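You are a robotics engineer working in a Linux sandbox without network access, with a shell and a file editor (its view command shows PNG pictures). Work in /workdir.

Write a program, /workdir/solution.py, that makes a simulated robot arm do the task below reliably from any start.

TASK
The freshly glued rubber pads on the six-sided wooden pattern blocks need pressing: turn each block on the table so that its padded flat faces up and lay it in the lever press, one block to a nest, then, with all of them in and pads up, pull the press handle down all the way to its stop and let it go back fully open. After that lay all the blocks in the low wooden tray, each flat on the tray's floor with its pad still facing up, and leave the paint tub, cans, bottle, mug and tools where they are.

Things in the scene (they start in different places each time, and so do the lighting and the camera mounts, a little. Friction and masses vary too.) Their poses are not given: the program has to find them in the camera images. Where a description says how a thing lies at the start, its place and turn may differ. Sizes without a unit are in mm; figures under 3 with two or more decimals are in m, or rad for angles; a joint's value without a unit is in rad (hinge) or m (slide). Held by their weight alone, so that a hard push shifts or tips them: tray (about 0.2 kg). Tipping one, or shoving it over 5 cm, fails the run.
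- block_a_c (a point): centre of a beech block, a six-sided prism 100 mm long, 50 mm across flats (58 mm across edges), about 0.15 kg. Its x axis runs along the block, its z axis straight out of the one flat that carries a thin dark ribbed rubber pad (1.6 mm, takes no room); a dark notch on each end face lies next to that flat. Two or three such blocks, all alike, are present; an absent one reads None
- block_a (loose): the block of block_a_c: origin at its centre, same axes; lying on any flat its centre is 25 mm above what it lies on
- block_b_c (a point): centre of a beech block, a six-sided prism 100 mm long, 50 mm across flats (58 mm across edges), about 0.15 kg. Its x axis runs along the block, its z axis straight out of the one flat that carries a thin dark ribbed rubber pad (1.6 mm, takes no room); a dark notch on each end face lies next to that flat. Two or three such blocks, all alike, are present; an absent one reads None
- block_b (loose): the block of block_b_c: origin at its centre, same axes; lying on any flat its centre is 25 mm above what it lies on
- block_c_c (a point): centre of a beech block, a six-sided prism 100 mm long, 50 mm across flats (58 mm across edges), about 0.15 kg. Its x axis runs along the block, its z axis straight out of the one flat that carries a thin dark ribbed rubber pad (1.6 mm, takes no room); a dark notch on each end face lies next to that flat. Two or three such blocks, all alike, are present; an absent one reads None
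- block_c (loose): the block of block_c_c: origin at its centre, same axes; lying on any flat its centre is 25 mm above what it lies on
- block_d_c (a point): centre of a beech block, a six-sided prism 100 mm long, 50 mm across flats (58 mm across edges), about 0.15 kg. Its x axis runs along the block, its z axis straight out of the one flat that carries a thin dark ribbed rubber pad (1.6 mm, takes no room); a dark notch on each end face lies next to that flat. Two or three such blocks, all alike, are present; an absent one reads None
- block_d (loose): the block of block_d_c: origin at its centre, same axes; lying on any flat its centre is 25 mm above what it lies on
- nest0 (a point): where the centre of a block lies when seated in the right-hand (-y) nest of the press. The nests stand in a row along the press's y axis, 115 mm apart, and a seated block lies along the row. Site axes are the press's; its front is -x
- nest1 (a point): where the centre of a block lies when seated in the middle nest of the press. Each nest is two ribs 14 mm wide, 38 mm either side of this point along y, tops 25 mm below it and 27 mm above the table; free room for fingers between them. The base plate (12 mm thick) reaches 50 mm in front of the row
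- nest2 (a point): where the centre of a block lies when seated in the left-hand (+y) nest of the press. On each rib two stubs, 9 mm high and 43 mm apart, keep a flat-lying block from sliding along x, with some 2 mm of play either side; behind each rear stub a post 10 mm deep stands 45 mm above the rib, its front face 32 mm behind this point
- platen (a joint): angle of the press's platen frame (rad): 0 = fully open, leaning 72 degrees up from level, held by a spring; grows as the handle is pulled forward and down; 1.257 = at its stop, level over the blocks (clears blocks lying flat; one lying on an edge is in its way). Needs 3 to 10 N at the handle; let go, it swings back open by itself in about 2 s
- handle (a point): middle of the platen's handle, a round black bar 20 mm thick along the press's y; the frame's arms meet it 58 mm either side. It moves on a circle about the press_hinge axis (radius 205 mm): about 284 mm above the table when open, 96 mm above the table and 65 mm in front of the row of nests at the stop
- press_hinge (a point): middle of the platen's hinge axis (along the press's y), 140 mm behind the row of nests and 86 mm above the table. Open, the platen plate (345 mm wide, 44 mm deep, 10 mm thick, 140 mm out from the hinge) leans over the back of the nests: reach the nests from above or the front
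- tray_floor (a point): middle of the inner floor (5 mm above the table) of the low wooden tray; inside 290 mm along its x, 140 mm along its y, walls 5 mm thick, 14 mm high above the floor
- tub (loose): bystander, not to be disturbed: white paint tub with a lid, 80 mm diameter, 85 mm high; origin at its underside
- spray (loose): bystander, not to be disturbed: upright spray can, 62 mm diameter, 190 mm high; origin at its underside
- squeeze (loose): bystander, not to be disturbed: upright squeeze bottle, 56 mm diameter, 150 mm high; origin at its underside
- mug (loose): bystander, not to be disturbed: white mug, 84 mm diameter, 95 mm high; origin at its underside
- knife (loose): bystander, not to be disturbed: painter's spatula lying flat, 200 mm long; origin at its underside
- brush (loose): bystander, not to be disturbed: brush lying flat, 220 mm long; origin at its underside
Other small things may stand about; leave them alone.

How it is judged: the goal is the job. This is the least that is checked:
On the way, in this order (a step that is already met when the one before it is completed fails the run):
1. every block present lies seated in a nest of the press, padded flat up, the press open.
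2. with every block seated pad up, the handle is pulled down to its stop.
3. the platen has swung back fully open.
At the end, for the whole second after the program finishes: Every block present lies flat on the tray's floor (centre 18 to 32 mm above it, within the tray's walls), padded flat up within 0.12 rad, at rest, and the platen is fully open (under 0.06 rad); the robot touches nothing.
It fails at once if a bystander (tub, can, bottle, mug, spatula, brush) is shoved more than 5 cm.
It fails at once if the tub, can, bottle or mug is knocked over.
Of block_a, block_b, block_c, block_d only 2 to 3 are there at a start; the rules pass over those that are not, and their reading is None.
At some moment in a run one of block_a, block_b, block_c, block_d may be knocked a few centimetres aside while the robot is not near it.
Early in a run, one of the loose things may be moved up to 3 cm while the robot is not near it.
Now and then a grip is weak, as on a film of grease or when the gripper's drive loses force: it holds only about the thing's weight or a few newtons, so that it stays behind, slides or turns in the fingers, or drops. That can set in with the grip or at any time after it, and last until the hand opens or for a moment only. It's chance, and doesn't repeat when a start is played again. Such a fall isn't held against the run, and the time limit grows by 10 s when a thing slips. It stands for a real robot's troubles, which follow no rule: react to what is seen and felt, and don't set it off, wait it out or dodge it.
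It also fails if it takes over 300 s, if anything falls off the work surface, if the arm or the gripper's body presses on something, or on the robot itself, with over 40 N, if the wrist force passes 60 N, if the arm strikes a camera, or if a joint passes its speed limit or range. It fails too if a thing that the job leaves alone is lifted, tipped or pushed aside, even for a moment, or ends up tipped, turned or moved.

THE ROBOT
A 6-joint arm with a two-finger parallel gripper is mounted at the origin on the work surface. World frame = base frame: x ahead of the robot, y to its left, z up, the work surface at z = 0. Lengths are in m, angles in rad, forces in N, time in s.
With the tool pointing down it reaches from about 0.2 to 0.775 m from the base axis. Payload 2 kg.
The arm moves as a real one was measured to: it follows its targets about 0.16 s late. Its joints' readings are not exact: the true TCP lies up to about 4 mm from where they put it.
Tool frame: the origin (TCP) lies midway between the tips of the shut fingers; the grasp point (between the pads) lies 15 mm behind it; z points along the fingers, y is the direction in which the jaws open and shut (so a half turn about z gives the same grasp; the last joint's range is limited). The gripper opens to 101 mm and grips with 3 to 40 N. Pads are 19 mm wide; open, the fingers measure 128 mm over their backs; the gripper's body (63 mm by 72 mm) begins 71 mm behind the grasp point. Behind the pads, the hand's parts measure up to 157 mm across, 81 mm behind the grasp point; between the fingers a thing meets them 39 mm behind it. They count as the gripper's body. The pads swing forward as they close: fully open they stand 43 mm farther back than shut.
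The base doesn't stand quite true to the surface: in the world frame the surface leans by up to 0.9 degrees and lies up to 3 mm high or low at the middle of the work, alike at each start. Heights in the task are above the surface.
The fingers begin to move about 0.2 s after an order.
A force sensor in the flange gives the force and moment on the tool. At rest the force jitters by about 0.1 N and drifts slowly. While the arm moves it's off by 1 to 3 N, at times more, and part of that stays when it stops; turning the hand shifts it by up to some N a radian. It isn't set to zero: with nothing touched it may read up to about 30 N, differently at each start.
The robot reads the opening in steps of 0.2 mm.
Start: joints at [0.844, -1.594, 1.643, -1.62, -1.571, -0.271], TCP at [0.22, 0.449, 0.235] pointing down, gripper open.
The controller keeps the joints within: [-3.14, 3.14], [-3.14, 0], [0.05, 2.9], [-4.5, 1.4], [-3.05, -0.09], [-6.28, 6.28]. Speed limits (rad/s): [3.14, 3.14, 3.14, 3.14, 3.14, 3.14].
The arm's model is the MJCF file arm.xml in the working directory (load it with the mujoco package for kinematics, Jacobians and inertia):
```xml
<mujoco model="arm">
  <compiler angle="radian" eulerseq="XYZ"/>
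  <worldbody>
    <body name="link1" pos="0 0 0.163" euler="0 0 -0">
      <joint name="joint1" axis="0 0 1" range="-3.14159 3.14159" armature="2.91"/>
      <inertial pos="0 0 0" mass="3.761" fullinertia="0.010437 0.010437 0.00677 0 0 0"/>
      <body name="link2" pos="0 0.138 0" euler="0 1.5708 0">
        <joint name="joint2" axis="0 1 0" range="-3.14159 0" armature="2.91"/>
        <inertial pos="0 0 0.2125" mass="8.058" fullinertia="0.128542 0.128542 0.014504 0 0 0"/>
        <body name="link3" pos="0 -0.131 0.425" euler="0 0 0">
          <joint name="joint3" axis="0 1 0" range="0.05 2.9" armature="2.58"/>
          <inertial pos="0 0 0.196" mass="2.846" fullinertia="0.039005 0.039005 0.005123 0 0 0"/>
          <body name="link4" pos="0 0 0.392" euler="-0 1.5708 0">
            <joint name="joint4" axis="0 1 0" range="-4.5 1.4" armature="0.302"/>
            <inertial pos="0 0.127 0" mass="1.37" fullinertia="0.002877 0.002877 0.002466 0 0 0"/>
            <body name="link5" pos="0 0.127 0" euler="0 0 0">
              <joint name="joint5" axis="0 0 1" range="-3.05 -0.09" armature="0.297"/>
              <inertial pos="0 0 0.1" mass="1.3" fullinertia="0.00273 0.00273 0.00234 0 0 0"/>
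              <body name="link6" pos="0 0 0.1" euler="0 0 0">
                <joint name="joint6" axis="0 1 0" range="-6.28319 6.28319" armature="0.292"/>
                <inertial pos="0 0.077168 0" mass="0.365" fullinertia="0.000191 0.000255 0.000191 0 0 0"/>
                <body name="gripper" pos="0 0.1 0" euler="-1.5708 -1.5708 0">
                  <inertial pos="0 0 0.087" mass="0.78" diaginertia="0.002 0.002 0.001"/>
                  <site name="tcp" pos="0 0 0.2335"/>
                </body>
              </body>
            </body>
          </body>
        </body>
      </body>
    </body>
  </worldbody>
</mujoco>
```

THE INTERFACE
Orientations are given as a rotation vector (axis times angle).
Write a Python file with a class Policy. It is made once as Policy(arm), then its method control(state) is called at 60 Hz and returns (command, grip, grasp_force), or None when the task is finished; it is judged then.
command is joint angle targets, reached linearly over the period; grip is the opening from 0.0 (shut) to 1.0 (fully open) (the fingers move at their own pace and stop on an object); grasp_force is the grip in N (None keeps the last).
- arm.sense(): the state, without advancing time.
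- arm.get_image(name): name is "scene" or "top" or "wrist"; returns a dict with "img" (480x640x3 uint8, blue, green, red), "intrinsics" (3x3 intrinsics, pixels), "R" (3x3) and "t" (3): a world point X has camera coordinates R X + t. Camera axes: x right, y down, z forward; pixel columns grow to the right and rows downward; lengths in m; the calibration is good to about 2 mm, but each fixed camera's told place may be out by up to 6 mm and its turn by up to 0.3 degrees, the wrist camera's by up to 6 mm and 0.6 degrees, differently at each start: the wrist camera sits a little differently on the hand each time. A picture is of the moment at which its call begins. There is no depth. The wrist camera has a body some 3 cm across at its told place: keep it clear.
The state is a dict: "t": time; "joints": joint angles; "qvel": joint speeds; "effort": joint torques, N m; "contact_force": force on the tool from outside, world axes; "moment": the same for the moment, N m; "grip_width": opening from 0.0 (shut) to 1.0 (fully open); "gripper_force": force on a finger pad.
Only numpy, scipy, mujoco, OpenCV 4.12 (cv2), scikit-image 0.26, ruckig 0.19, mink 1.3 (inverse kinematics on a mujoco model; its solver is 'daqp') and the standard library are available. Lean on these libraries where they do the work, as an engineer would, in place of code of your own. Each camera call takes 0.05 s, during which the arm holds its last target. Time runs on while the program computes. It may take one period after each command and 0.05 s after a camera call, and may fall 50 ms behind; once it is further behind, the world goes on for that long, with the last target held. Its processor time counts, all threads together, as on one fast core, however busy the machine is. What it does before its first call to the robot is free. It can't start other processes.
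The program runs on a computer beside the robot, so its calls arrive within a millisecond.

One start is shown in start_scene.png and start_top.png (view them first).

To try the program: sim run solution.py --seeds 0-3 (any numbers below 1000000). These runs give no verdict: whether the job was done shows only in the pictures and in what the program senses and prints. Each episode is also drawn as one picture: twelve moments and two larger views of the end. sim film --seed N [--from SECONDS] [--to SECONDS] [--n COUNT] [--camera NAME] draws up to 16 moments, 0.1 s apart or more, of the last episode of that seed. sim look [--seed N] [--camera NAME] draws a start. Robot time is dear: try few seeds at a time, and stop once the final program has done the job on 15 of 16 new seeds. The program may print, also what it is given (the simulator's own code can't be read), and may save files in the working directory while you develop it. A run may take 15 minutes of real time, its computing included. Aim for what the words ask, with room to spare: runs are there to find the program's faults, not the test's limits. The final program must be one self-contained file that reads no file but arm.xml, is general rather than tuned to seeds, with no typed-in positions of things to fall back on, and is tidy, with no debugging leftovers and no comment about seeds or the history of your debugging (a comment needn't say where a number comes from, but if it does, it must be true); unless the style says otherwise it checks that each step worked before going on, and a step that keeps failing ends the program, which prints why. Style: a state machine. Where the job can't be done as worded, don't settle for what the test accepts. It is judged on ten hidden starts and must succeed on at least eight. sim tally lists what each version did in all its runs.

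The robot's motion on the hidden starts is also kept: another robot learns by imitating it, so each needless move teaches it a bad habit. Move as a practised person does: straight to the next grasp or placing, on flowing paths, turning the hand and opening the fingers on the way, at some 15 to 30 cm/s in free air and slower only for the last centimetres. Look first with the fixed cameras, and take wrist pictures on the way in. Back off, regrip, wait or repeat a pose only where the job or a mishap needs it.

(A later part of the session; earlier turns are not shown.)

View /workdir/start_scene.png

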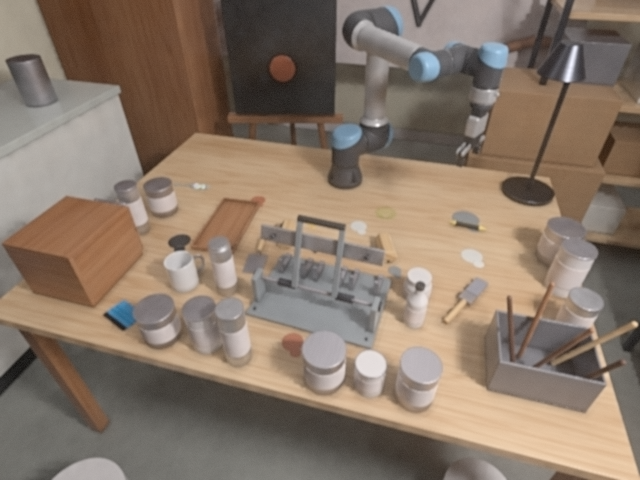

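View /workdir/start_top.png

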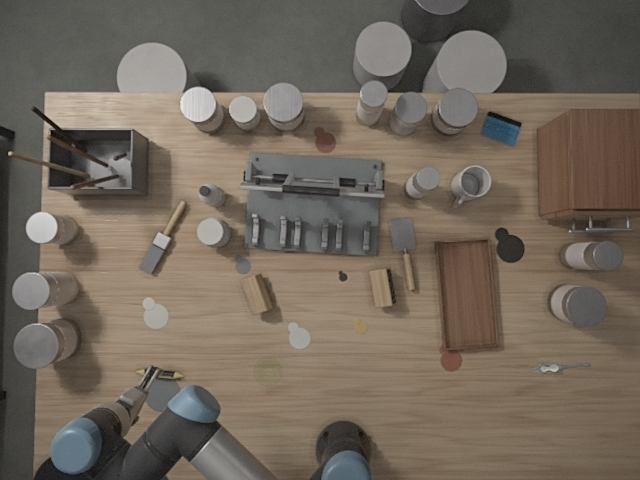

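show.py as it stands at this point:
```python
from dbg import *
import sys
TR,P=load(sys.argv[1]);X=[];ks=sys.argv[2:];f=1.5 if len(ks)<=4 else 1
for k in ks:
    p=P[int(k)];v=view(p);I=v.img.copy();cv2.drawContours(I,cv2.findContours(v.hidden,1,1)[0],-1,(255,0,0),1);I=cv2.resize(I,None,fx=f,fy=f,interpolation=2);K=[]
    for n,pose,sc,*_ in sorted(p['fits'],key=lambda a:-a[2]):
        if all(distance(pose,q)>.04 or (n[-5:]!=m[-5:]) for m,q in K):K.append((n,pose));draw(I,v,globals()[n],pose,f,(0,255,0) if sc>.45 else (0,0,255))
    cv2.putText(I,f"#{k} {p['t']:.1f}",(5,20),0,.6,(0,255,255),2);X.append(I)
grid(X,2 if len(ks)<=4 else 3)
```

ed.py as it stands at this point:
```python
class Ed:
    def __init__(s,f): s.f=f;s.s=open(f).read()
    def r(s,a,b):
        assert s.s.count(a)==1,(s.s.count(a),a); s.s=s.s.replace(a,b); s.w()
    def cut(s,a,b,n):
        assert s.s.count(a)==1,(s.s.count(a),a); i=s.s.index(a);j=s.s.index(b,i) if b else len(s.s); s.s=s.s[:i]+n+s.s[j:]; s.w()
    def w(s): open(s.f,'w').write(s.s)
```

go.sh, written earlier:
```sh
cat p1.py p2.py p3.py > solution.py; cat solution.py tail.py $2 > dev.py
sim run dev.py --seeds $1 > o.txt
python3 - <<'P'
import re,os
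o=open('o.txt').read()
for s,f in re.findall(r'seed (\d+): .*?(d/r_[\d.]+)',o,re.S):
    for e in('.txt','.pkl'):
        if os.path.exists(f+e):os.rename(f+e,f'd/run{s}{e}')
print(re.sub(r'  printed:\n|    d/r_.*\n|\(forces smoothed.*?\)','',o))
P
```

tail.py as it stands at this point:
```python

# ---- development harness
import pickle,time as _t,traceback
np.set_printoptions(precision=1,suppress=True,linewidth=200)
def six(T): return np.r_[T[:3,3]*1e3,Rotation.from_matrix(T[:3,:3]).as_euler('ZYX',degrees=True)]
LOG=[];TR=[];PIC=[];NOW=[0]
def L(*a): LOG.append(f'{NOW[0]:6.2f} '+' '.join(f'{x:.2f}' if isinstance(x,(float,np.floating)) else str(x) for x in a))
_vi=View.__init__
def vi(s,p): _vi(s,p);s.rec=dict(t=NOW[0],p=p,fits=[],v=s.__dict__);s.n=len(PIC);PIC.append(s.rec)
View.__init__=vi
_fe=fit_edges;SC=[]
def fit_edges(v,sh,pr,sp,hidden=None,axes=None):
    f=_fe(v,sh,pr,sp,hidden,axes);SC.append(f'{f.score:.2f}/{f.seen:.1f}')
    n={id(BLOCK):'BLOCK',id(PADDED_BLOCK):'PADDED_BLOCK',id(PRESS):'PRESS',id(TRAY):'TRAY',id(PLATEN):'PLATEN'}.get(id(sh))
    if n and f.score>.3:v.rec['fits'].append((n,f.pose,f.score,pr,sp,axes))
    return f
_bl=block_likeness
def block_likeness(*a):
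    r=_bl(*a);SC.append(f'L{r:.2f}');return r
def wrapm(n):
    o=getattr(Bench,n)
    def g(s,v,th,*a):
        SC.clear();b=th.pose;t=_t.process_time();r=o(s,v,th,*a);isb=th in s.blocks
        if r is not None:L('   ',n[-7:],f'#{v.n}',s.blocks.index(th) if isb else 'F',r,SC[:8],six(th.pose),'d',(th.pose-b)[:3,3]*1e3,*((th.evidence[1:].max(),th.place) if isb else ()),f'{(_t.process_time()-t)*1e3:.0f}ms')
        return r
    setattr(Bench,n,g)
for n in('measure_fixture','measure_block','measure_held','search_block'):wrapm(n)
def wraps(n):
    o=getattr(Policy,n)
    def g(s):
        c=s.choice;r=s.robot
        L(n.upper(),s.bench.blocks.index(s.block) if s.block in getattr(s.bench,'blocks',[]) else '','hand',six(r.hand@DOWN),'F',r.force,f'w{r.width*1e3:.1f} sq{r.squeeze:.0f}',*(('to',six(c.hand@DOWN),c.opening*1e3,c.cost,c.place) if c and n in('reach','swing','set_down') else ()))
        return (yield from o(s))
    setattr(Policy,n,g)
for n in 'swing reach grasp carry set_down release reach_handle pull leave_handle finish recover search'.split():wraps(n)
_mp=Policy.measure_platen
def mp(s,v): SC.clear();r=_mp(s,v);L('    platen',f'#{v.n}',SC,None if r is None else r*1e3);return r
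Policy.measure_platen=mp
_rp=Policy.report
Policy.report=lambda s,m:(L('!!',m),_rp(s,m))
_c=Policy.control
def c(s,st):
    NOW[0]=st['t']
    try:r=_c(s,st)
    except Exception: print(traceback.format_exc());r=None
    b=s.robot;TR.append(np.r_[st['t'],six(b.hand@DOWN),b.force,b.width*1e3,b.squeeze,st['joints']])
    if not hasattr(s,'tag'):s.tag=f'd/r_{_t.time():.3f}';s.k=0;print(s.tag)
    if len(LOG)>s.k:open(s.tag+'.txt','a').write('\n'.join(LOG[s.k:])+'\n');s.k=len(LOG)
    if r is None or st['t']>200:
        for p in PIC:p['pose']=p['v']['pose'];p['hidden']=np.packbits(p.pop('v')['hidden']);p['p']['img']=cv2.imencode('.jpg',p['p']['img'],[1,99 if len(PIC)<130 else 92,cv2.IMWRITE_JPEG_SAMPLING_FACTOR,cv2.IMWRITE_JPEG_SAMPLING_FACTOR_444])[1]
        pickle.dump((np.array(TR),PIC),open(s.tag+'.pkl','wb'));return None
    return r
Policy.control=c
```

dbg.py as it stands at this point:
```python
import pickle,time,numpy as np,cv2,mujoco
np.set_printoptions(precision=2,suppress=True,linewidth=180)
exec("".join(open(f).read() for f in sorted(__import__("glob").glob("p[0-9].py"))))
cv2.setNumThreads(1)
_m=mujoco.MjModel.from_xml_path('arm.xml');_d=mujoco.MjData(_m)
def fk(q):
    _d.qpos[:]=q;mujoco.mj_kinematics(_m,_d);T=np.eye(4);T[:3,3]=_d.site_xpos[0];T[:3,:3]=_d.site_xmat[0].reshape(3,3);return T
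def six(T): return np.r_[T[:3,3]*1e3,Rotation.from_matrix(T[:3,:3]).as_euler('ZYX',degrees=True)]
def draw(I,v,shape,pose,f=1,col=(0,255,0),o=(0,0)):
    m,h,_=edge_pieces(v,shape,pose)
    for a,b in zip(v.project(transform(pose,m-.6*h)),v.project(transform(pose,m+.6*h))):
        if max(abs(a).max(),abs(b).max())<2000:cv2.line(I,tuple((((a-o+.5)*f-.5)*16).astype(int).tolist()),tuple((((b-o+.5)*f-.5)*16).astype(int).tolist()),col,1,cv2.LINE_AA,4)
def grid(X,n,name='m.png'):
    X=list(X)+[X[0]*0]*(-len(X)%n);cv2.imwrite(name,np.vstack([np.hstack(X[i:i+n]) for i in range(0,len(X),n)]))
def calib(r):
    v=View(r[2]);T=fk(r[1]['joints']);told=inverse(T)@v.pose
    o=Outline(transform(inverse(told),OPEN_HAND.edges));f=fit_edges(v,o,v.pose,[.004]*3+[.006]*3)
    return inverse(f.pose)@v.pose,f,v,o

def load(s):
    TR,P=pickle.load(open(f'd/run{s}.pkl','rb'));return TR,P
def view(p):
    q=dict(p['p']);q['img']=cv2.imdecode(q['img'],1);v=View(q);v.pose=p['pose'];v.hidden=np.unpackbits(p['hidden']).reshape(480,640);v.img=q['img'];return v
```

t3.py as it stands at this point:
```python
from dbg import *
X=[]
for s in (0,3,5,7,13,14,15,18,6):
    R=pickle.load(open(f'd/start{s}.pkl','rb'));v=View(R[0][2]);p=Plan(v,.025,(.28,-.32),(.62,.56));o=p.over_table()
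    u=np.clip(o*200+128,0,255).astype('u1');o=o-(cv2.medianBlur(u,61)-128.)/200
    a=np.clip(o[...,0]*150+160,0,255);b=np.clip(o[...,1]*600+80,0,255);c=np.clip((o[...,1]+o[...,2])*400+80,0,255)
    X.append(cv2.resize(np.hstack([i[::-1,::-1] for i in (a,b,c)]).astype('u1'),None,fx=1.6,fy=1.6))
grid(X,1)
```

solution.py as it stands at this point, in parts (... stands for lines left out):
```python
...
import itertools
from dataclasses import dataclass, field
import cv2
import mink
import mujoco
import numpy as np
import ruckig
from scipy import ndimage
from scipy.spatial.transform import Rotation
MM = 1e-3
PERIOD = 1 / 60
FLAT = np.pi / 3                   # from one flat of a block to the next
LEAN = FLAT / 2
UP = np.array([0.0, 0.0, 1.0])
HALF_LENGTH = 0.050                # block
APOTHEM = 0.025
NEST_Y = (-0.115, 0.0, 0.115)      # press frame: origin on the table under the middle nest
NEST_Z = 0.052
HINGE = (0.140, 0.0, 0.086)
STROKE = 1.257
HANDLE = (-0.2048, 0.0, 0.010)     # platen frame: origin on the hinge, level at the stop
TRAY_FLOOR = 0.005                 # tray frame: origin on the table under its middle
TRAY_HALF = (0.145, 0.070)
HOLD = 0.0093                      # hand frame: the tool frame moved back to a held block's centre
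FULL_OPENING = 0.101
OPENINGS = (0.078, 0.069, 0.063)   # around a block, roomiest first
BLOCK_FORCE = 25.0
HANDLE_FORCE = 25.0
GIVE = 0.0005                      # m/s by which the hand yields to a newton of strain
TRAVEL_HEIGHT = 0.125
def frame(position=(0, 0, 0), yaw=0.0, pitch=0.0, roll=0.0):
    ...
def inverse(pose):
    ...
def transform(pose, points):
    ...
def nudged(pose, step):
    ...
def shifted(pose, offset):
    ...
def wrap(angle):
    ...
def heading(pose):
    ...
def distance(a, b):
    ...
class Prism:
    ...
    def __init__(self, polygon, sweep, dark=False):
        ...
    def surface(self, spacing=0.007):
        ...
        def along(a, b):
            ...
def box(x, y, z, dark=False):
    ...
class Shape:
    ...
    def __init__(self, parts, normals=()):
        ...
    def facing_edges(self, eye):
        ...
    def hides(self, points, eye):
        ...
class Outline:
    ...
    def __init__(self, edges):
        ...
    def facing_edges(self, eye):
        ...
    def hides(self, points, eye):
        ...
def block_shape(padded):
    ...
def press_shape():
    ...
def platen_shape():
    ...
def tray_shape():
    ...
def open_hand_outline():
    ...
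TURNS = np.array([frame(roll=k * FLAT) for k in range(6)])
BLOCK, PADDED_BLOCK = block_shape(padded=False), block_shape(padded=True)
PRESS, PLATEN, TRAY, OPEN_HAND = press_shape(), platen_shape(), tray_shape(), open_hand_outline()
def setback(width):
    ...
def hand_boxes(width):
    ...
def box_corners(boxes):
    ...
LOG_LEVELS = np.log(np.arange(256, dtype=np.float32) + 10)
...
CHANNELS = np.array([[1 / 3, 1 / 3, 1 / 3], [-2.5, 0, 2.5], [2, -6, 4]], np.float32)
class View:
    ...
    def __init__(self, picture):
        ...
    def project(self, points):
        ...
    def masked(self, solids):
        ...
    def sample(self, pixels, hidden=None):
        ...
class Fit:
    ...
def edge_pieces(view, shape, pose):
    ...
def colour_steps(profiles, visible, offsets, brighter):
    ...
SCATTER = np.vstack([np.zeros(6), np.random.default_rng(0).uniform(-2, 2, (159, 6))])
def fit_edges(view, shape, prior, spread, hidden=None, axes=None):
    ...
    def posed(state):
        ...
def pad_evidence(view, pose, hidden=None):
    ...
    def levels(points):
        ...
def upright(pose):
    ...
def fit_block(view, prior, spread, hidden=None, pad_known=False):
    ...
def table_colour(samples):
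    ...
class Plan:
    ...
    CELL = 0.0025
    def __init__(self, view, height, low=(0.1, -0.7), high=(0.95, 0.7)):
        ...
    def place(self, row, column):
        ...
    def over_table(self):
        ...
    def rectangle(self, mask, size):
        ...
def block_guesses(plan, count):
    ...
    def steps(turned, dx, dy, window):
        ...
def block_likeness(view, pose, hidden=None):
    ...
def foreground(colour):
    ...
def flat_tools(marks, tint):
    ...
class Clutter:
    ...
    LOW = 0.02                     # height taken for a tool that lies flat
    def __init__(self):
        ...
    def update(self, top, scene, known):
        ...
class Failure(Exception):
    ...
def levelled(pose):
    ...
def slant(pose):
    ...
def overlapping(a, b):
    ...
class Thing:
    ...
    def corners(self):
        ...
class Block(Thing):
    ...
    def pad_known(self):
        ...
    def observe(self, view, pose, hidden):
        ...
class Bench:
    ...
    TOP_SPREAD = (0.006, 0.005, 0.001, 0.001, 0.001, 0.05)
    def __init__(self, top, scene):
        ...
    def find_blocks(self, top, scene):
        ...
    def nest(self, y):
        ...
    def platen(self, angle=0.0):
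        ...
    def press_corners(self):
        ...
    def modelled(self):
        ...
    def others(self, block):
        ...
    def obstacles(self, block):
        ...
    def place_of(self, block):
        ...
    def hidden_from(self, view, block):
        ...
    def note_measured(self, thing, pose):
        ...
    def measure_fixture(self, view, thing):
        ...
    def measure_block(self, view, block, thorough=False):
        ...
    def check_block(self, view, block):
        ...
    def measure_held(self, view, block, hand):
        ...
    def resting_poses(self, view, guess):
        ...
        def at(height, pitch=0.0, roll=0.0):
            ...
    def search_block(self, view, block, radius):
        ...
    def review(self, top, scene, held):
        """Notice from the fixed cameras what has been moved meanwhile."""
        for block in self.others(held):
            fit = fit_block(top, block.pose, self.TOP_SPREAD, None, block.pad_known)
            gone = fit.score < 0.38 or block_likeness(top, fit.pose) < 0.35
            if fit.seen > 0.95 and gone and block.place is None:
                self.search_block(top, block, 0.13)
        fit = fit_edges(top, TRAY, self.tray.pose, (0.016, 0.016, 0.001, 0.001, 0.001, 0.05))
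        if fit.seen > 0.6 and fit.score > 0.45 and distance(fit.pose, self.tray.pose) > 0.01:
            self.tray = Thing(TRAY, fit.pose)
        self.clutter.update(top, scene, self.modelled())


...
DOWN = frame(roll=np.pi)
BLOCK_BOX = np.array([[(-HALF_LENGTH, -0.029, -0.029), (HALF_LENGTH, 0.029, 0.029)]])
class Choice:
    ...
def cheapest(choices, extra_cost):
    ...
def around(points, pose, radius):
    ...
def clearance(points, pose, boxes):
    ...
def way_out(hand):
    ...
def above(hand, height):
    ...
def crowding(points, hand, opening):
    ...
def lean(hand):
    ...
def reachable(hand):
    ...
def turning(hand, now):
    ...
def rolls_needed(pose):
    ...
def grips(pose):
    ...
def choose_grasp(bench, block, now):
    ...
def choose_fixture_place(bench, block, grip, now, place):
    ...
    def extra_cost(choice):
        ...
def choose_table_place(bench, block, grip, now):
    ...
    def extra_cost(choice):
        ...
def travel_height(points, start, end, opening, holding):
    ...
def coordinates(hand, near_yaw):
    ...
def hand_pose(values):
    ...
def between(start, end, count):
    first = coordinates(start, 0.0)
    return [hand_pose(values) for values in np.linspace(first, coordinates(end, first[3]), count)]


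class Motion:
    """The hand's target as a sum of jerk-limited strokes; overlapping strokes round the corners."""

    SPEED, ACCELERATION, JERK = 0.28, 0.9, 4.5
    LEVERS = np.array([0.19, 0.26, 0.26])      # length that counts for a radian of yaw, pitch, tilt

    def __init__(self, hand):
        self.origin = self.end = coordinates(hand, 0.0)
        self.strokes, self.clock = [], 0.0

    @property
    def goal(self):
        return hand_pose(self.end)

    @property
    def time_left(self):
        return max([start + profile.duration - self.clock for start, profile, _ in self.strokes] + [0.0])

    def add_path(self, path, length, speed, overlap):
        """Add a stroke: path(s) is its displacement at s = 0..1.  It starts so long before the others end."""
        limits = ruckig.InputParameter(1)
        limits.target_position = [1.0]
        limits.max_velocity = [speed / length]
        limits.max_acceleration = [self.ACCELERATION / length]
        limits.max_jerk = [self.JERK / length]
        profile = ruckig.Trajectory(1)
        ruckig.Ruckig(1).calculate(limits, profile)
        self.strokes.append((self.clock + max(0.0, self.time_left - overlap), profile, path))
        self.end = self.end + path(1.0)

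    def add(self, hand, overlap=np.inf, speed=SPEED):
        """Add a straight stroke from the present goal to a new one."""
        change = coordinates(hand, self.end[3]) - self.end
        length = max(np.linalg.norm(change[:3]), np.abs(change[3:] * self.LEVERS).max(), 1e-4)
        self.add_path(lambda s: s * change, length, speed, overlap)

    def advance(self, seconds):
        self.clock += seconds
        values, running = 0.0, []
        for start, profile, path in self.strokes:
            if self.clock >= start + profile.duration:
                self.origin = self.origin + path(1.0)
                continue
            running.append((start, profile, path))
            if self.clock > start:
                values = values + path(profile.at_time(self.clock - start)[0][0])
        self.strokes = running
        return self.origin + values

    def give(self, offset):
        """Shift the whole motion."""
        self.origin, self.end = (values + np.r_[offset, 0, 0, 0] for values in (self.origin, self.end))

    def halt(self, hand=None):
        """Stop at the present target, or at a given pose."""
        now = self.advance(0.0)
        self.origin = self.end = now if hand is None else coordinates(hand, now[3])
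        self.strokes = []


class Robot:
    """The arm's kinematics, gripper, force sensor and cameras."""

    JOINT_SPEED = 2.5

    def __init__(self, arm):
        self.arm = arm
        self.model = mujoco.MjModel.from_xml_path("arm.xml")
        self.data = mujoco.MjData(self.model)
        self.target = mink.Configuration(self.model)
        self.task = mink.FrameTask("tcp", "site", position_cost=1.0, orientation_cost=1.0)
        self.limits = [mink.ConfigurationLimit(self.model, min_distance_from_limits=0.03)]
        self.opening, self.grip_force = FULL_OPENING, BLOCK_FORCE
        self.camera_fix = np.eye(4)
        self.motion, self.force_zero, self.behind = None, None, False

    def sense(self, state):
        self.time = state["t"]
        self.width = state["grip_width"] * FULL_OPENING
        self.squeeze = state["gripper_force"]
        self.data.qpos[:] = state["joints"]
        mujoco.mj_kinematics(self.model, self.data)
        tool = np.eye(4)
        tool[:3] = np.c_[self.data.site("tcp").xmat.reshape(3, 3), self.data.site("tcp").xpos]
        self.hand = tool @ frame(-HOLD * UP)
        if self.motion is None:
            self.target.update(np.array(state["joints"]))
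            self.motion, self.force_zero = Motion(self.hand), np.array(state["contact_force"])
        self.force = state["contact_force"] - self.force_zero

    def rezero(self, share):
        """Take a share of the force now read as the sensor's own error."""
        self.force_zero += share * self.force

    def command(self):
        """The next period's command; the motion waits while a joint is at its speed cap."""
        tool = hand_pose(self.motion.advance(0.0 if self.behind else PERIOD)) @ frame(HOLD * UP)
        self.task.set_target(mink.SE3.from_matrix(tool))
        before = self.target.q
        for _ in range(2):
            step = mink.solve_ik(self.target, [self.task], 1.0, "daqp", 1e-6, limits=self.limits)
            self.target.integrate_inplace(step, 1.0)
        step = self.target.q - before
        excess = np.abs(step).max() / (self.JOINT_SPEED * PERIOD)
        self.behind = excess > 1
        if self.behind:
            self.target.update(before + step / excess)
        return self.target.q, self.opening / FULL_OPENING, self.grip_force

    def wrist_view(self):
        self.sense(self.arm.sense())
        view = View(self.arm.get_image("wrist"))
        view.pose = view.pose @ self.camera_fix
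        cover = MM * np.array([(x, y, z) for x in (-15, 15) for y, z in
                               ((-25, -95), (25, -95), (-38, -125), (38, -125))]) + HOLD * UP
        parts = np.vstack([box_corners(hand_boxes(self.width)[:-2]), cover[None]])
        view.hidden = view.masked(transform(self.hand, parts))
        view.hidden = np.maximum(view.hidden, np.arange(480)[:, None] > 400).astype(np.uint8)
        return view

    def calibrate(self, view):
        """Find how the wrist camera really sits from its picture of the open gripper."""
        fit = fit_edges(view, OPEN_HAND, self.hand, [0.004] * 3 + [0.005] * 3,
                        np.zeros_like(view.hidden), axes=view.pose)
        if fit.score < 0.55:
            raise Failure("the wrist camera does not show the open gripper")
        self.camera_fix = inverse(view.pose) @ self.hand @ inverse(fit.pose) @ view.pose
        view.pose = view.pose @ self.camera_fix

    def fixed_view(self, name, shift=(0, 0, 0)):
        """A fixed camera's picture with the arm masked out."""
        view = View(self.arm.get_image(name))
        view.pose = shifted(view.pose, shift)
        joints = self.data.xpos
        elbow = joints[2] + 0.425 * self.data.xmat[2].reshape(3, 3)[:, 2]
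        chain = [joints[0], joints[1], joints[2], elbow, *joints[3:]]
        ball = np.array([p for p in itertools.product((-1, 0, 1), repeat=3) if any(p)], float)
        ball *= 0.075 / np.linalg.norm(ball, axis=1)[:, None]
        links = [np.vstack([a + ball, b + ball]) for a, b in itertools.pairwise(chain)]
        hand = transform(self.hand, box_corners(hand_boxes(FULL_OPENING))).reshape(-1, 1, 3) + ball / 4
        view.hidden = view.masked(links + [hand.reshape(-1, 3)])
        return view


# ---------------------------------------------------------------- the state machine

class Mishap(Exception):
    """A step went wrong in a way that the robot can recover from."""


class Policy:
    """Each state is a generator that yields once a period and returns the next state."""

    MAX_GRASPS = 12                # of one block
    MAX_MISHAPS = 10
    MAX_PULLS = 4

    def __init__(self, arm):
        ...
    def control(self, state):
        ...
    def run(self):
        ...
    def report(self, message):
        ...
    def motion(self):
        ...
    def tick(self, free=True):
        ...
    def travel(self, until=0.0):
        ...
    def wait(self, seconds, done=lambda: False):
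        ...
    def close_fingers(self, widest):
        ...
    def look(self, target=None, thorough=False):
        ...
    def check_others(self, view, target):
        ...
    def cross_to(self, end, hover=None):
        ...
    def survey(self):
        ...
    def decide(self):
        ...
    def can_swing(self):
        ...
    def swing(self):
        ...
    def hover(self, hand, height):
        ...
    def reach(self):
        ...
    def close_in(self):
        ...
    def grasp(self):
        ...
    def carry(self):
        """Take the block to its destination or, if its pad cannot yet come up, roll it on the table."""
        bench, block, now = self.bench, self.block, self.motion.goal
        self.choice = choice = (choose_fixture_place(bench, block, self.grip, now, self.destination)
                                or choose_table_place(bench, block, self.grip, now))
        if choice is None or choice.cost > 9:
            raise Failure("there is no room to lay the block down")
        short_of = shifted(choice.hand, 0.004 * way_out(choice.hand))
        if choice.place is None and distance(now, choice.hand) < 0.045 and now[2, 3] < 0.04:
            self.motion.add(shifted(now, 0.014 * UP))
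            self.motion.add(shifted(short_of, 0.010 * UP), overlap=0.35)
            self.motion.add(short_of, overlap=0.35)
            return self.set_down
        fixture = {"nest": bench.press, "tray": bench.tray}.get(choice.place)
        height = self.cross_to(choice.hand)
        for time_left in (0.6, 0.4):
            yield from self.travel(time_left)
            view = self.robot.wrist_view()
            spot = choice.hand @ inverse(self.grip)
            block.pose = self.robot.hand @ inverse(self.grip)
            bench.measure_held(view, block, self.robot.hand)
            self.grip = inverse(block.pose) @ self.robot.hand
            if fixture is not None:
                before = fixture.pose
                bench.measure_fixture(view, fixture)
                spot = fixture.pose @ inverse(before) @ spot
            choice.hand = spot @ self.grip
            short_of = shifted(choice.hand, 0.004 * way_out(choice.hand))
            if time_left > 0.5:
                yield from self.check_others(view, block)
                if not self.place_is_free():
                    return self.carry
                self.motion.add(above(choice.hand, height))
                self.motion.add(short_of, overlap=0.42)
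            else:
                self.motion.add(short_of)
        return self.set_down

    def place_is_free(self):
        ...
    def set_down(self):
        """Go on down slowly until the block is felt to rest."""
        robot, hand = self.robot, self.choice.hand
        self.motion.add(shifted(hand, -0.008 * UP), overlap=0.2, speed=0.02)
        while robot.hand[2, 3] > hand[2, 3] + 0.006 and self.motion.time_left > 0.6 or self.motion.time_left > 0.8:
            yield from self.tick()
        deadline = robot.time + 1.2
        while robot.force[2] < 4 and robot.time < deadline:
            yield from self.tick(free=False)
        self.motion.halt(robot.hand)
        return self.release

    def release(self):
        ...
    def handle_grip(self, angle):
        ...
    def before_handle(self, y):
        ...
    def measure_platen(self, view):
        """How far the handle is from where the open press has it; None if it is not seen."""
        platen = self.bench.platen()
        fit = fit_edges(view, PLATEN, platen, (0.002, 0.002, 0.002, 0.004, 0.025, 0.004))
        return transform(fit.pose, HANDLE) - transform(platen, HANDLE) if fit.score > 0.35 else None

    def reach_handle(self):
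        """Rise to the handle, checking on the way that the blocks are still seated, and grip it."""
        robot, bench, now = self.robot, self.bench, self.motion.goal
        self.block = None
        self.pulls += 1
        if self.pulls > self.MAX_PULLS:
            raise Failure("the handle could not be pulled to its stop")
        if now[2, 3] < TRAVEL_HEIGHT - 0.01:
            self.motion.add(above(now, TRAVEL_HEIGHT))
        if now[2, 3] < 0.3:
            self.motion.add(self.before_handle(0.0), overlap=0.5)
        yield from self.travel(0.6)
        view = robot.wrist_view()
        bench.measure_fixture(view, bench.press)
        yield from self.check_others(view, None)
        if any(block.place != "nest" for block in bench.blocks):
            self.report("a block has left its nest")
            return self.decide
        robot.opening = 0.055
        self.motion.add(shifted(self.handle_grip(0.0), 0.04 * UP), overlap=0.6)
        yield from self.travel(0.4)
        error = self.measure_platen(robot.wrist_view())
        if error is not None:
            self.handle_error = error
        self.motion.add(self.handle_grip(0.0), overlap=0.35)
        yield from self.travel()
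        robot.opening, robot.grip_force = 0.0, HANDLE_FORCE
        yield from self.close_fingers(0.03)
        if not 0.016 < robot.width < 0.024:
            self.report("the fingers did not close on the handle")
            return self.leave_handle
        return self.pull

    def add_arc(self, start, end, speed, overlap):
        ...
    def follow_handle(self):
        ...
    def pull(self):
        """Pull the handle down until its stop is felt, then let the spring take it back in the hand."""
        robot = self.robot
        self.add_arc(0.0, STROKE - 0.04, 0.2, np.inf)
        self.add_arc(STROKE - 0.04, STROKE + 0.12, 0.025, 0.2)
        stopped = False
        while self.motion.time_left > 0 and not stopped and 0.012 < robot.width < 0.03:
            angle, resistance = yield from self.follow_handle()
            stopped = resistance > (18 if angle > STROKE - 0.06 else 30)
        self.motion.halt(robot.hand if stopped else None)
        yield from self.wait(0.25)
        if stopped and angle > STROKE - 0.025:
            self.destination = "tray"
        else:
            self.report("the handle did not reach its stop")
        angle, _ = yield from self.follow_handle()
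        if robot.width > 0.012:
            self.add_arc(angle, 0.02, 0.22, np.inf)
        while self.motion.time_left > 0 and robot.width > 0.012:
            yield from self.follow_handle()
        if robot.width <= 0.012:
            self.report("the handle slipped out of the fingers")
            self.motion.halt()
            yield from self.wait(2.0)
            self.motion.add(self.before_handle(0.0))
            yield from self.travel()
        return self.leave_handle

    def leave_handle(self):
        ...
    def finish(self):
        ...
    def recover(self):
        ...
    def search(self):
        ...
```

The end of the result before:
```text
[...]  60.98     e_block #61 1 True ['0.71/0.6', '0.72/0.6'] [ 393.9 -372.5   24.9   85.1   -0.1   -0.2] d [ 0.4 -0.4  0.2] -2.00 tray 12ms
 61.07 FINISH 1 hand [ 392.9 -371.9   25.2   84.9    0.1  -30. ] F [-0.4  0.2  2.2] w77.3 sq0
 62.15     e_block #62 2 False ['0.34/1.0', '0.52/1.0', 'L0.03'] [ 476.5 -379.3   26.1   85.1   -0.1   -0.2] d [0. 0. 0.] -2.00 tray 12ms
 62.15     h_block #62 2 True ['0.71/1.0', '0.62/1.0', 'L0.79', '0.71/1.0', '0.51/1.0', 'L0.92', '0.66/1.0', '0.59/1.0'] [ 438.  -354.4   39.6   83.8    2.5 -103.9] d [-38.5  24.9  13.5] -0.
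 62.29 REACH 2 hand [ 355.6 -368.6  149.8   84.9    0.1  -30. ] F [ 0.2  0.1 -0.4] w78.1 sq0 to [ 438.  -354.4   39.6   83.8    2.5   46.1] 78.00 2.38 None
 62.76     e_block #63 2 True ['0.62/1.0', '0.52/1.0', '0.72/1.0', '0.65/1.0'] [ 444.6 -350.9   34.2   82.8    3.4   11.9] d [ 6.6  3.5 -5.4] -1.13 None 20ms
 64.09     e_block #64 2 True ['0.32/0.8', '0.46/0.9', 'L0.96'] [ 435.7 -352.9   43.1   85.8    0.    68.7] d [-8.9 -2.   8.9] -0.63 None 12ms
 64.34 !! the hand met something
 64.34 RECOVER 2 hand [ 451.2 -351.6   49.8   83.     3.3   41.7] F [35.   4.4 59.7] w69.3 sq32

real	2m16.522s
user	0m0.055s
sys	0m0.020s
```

```bash
cd /workdir; python3 show.py 2 61 62 63 46 39 40 38 20 57; python3 - <<'E'
from dbg import *
TR,P=load(2);np.set_printoptions(precision=1)
for a,b,s in((36,40.4,6),(4.6,5.45,2),(60.3,60.8,1)):
    print(TR[(TR[:,0]>a)&(TR[:,0]<b)][::s,:12])
E
```

View /workdir/m.png

```text
Traceback (most recent call last):
  File "/workdir/show.py", line 3, in <module>
    TR,P=load(sys.argv[1]);X=[];ks=sys.argv[2:];f=1.5 if len(ks)<=4 else 1
         ~~~~^^^^^^^^^^^^^
  File "/workdir/dbg.py", line 21, in load
    TR,P=pickle.load(open(f'd/run{s}.pkl','rb'));return TR,P
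                     ~~~~^^^^^^^^^^^^^^^^^^^^^^
FileNotFoundError: [Errno 2] No such file or directory: 'd/run2.pkl'
Traceback (most recent call last):
  File "<stdin>", line 2, in <module>
  File "/workdir/dbg.py", line 21, in load
    TR,P=pickle.load(open(f'd/run{s}.pkl','rb'));return TR,P
                     ~~~~^^^^^^^^^^^^^^^^^^^^^^
FileNotFoundError: [Errno 2] No such file or directory: 'd/run2.pkl'
```

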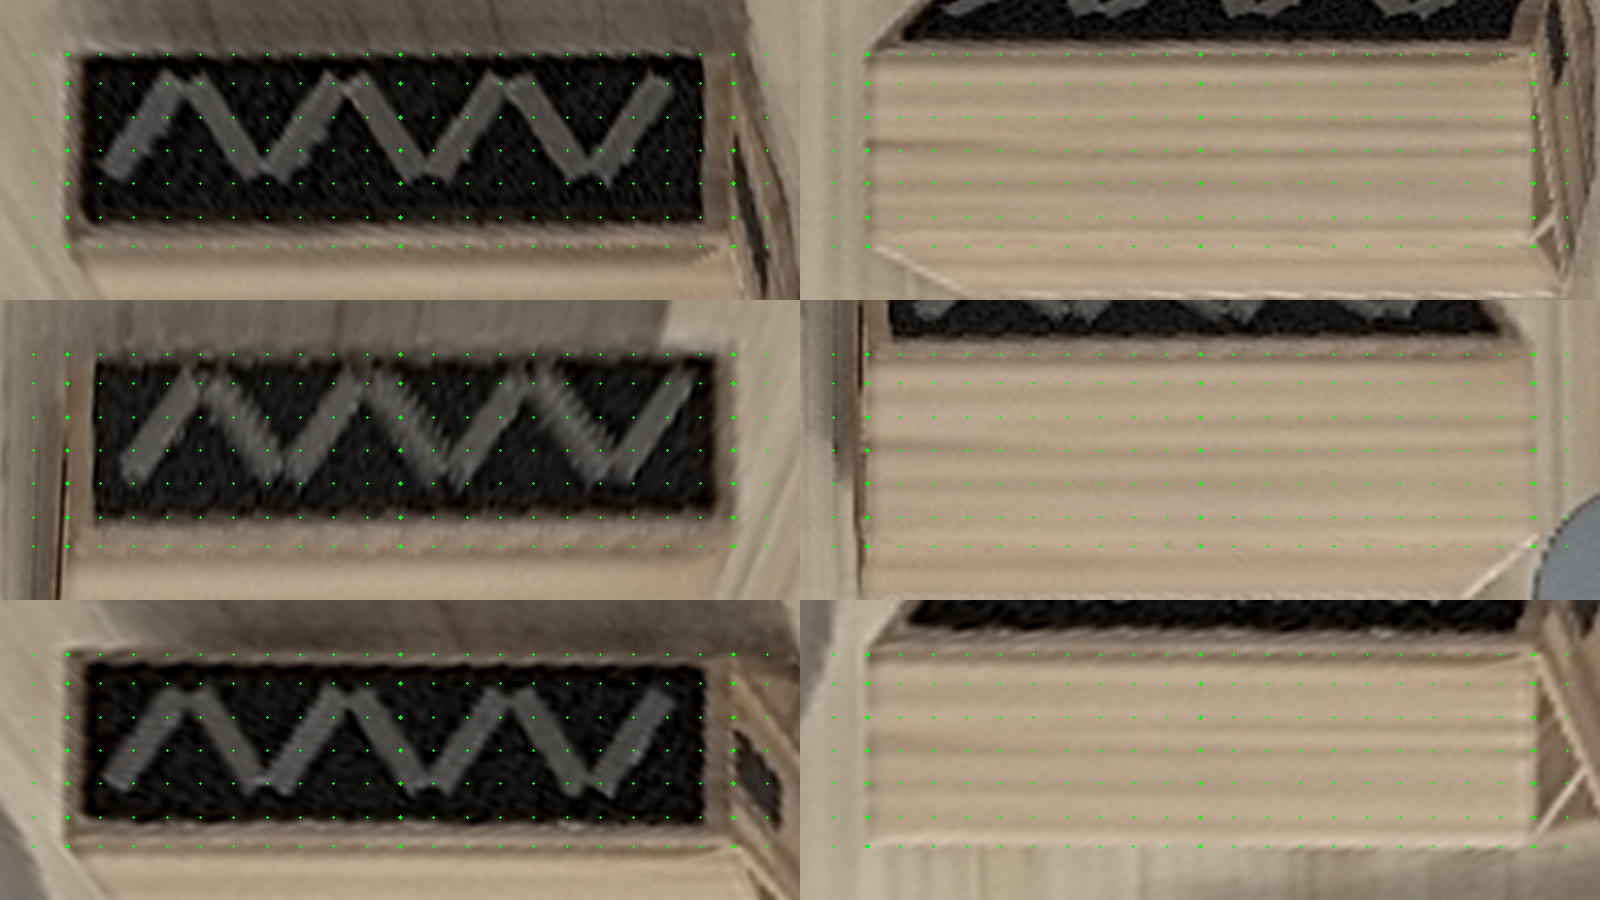

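```bash
cd /workdir; sim film --seed 2 --from 53 --to 64.3 --n 12 --camera wrist; cp $(ls -t pics/*.png | head -1) m.png
```

View /workdir/m.png

```text
picture: /workdir/pics/part_0_2.png
```

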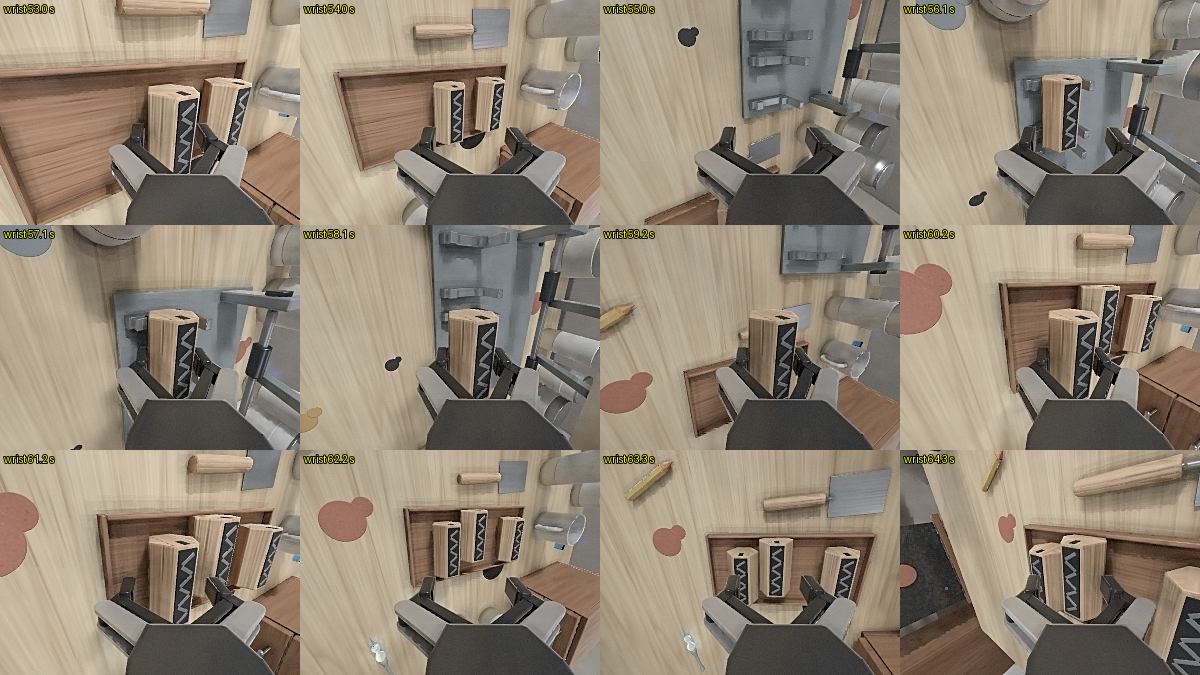

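```bash
cd /workdir; python3 - <<'E'
from ed import Ed
e=Ed('tail.py')
e.cut("    if r is None or st['t']>200:","    return r\nPolicy.control","""    if len(PIC)>s.np or len(TR)>20 or r is None:
        with open(s.tag+f'.pkl{len(PIC)//50}','ab') as f:
            for p in PIC[s.np:]:p['pose']=p['v']['pose'];p['hidden']=np.packbits(p.pop('v')['hidden'])
            pickle.dump((list(TR),PIC[s.np:],{i:PIC[i]['fits'] for i in range(max(0,len(PIC)-4),len(PIC))}),f);TR.clear();s.np=len(PIC)
    if st['t']>170:return None
""")
e.r("s.k=0;","s.k=s.np=0;")
e=Ed('go.sh');e.r("for e in('.txt','.pkl'):\n","for e in['.txt']+[f'.pkl{i}' for i in range(9)]:\n        if os.path.exists(f'd/run{s}{e}'):os.remove(f'd/run{s}{e}')\n")
e=Ed('dbg.py');e.r("    TR,P=pickle.load(open(f'd/run{s}.pkl','rb'));return TR,P","""    import glob;TR=[];P=[]
    for n in sorted(glob.glob(f'd/run{s}.pkl?')):
        f=open(n,'rb')
        while f.peek(1):
            a,b,c=pickle.load(f);TR+=a;P+=b
            for i in c:P[i]['fits']=c[i]
    return np.array(TR),P""");e.r("q['img']=cv2.imdecode(q['img'],1);","")
e=Ed('p3.py')
e.r("if fit.seen > 0.95 and gone and block.place is None:","if fit.seen > 0.95 and gone:")
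e.r("self.motion.add(self.handle_grip(0.0), overlap=0.35)","self.motion.add(self.handle_grip(self.AJAR), overlap=0.35)")
e.r("self.add_arc(0.0, STROKE","self.add_arc(self.AJAR, STROKE");e.r("self.add_arc(angle, 0.02,","self.add_arc(angle, self.AJAR,")
e.r("    MAX_PULLS = 4\n","    MAX_PULLS = 4\n    AJAR = 0.02                    # platen angle at which the handle is taken and let go\n")
e.r("(0.002, 0.002, 0.002, 0.004, 0.025, 0.004)","(0.001, 0.0003, 0.001, 0.002, 0.025, 0.003)")
e.s=e.s.replace("0.004 * way_out","0.005 * way_out");e.r("overlap=0.2, speed=0.02)","overlap=0.12, speed=0.018)")
E
time sh go.sh 4-6; grep -h '!!' d/run[456].txt;  python3 - <<'E'
from dbg import *
for s in range(20):
    R=pickle.load(open(f'd/start{s}.pkl','rb'));v=View(R[0][2]);b=Bench(v,View(R[1][2]))
    g=np.array([[(x,y,.025) for x in(-.03,0,.03)] for y in(-.006,0,.006)])
    print(s,[v.sample(v.project(transform(p,g)))[0].mean((0,1)) for p in [b.tray.pose]+[upright(k.pose) for k in b.blocks]].__repr__().replace('array','').replace(', dtype=float32',''),[(rolls_needed(k.pose),int(k.pad_known)) for k in b.blocks])
E
```

```text
seed 4: ran (65.74 s, 2.11 s of it while the program computed)
  peaks : {'wrist_N': 31.12, 'joint_speed': 0.65}
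    51.2 s: the block is not where it was laid
    64.4 s: done: 3 blocks pressed and in the tray
seed 5: ran (86.63 s, 2.48 s of it while the program computed)
  peaks : {'wrist_N': 52.85, 'joint_speed': 0.56}
    15.8 s: the hand met something
    25.6 s: the block slipped out of the fingers
    28.6 s: the hand met something
    31.8 s: the hand met something
    57.2 s: the hand met something
    68.3 s: the fingers did not close on the block
    73.0 s: the fingers did not close on the block
    77.0 s: the hand met something
    85.3 s: done: 2 blocks pressed and in the tray
seed 6: ran (81.91 s, 3.24 s of it while the program computed)
  peaks : {'wrist_N': 27.33, 'joint_speed': 0.68}
    77.3 s: the block does not lie well in the tray
    80.6 s: done: 3 blocks pressed and in the tray
seed 4 drawn, picture: /workdir/pics/film_29_4.png
seed 5 drawn, picture: /workdir/pics/film_29_5.png
seed 6 drawn, picture: /workdir/pics/film_29_6.png
3 run

 51.20 !! the block is not where it was laid
 64.44 !! done: 3 blocks pressed and in the tray
 15.82 !! the hand met something
 25.64 !! the block slipped out of the fingers
 28.62 !! the hand met something
 31.79 !! the hand met something
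 57.22 !! the hand met something
 68.34 !! the fingers did not close on the block
 73.01 !! the fingers did not close on the block
 77.05 !! the hand met something
 85.33 !! done: 2 blocks pressed and in the tray
 77.28 !! the block does not lie well in the tray
 80.61 !! done: 3 blocks pressed and in the tray
0 [([4.61, 1.11, 0.6 ]), ([5.04, 0.7 , 0.25]), ([5.07, 0.67, 0.22])] [(1, 1), (2, 0)]
1 [([4.49, 1.06, 0.6 ]), ([4.96, 0.76, 0.1 ]), ([4.98, 0.73, 0.1 ])] [(2, 0), (1, 1)]
2 [([4.52, 1.09, 0.51]), ([4.94, 0.68, 0.12]), ([4.94, 0.71, 0.15]), ([4.87, 0.77, 0.17])] [(1, 1), (2, 0), (2, 0)]
3 [([4.58, 0.93, 0.44]), ([5.03, 0.72, 0.13]), ([5.03, 0.67, 0.12])] [(1, 0), (2, 0)]
4 [([4.59, 1.01, 0.56]), ([4.94, 0.73, 0.18]), ([4.95, 0.7 , 0.16]), ([4.93, 0.71, 0.21])] [(1, 1), (2, 0), (1, 0)]
5 [([4.41, 0.97, 0.48]), ([4.89, 0.68, 0.09]), ([4.88, 0.69, 0.09])] [(1, 0), (1, 0)]
6 [([4.59, 1.05, 0.45]), ([5.09, 0.65, 0.16]), ([4.85, 0.71, 0.2 ]), ([4.82, 0.72, 0.21])] [(2, 0), (2, 0), (2, 0)]
7 [([4.56, 0.91, 0.54]), ([4.95, 0.79, 0.23]), ([4.99, 0.76, 0.21])] [(1, 1), (2, 0)]
8 [([4.67, 0.89, 0.42]), ([5.05, 0.66, 0.17]), ([4.95, 0.76, 0.22])] [(1, 1), (1, 1)]
9 [([4.56, 1.  , 0.47]), ([4.93, 0.77, 0.26]), ([4.88, 0.8 , 0.28])] [(1, 1), (2, 0)]
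10 [([4.54, 1.05, 0.57]), ([4.87, 0.78, 0.19]), ([4.93, 0.74, 0.18]), ([4.91, 0.78, 0.19])] [(1, 1), (2, 0), (2, 0)]
11 [([4.58, 1.17, 0.53]), ([5.05, 0.81, 0.22]), ([5.04, 0.8 , 0.22])] [(1, 1), (2, 0)]
12 [([4.35, 1.09, 0.58]), ([4.82, 0.76, 0.2 ]), ([4.84, 0.69, 0.15])] [(1, 1), (2, 0)]
13 [([4.51, 0.92, 0.47]), ([4.86, 0.73, 0.14]), ([4.87, 0.73, 0.14])] [(1, 1), (2, 0)]
14 [([4.5 , 0.96, 0.49]), ([4.81, 0.75, 0.17]), ([4.85, 0.72, 0.14]), ([4.84, 0.71, 0.15])] [(1, 1), (1, 0), (2, 0)]
15 [([4.66, 0.96, 0.49]), ([4.92, 0.68, 0.11]), ([4.99, 0.63, 0.08]), ([4.96, 0.65, 0.09])] [(2, 0), (2, 0), (1, 1)]
16 [([4.6 , 1.12, 0.61]), ([4.9 , 0.75, 0.12]), ([4.8 , 0.78, 0.12])] [(1, 1), (1, 1)]
17 [([4.45, 0.84, 0.4 ]), ([5.02, 0.64, 0.13]), ([5.08, 0.57, 0.13]), ([5.  , 0.65, 0.13])] [(1, 0), (2, 0), (2, 0)]
18 [([4.54, 0.96, 0.44]), ([4.85, 0.68, 0.03]), ([4.88, 0.67, 0.02]), ([4.81, 0.72, 0.03])] [(1, 1), (1, 0), (1, 0)]
19 [([4.53, 1.03, 0.51]), ([4.8 , 0.73, 0.2 ]), ([4.87, 0.69, 0.19])] [(1, 1), (1, 1)]

real	2m49.787s
user	0m0.058s
sys	0m0.017s
```

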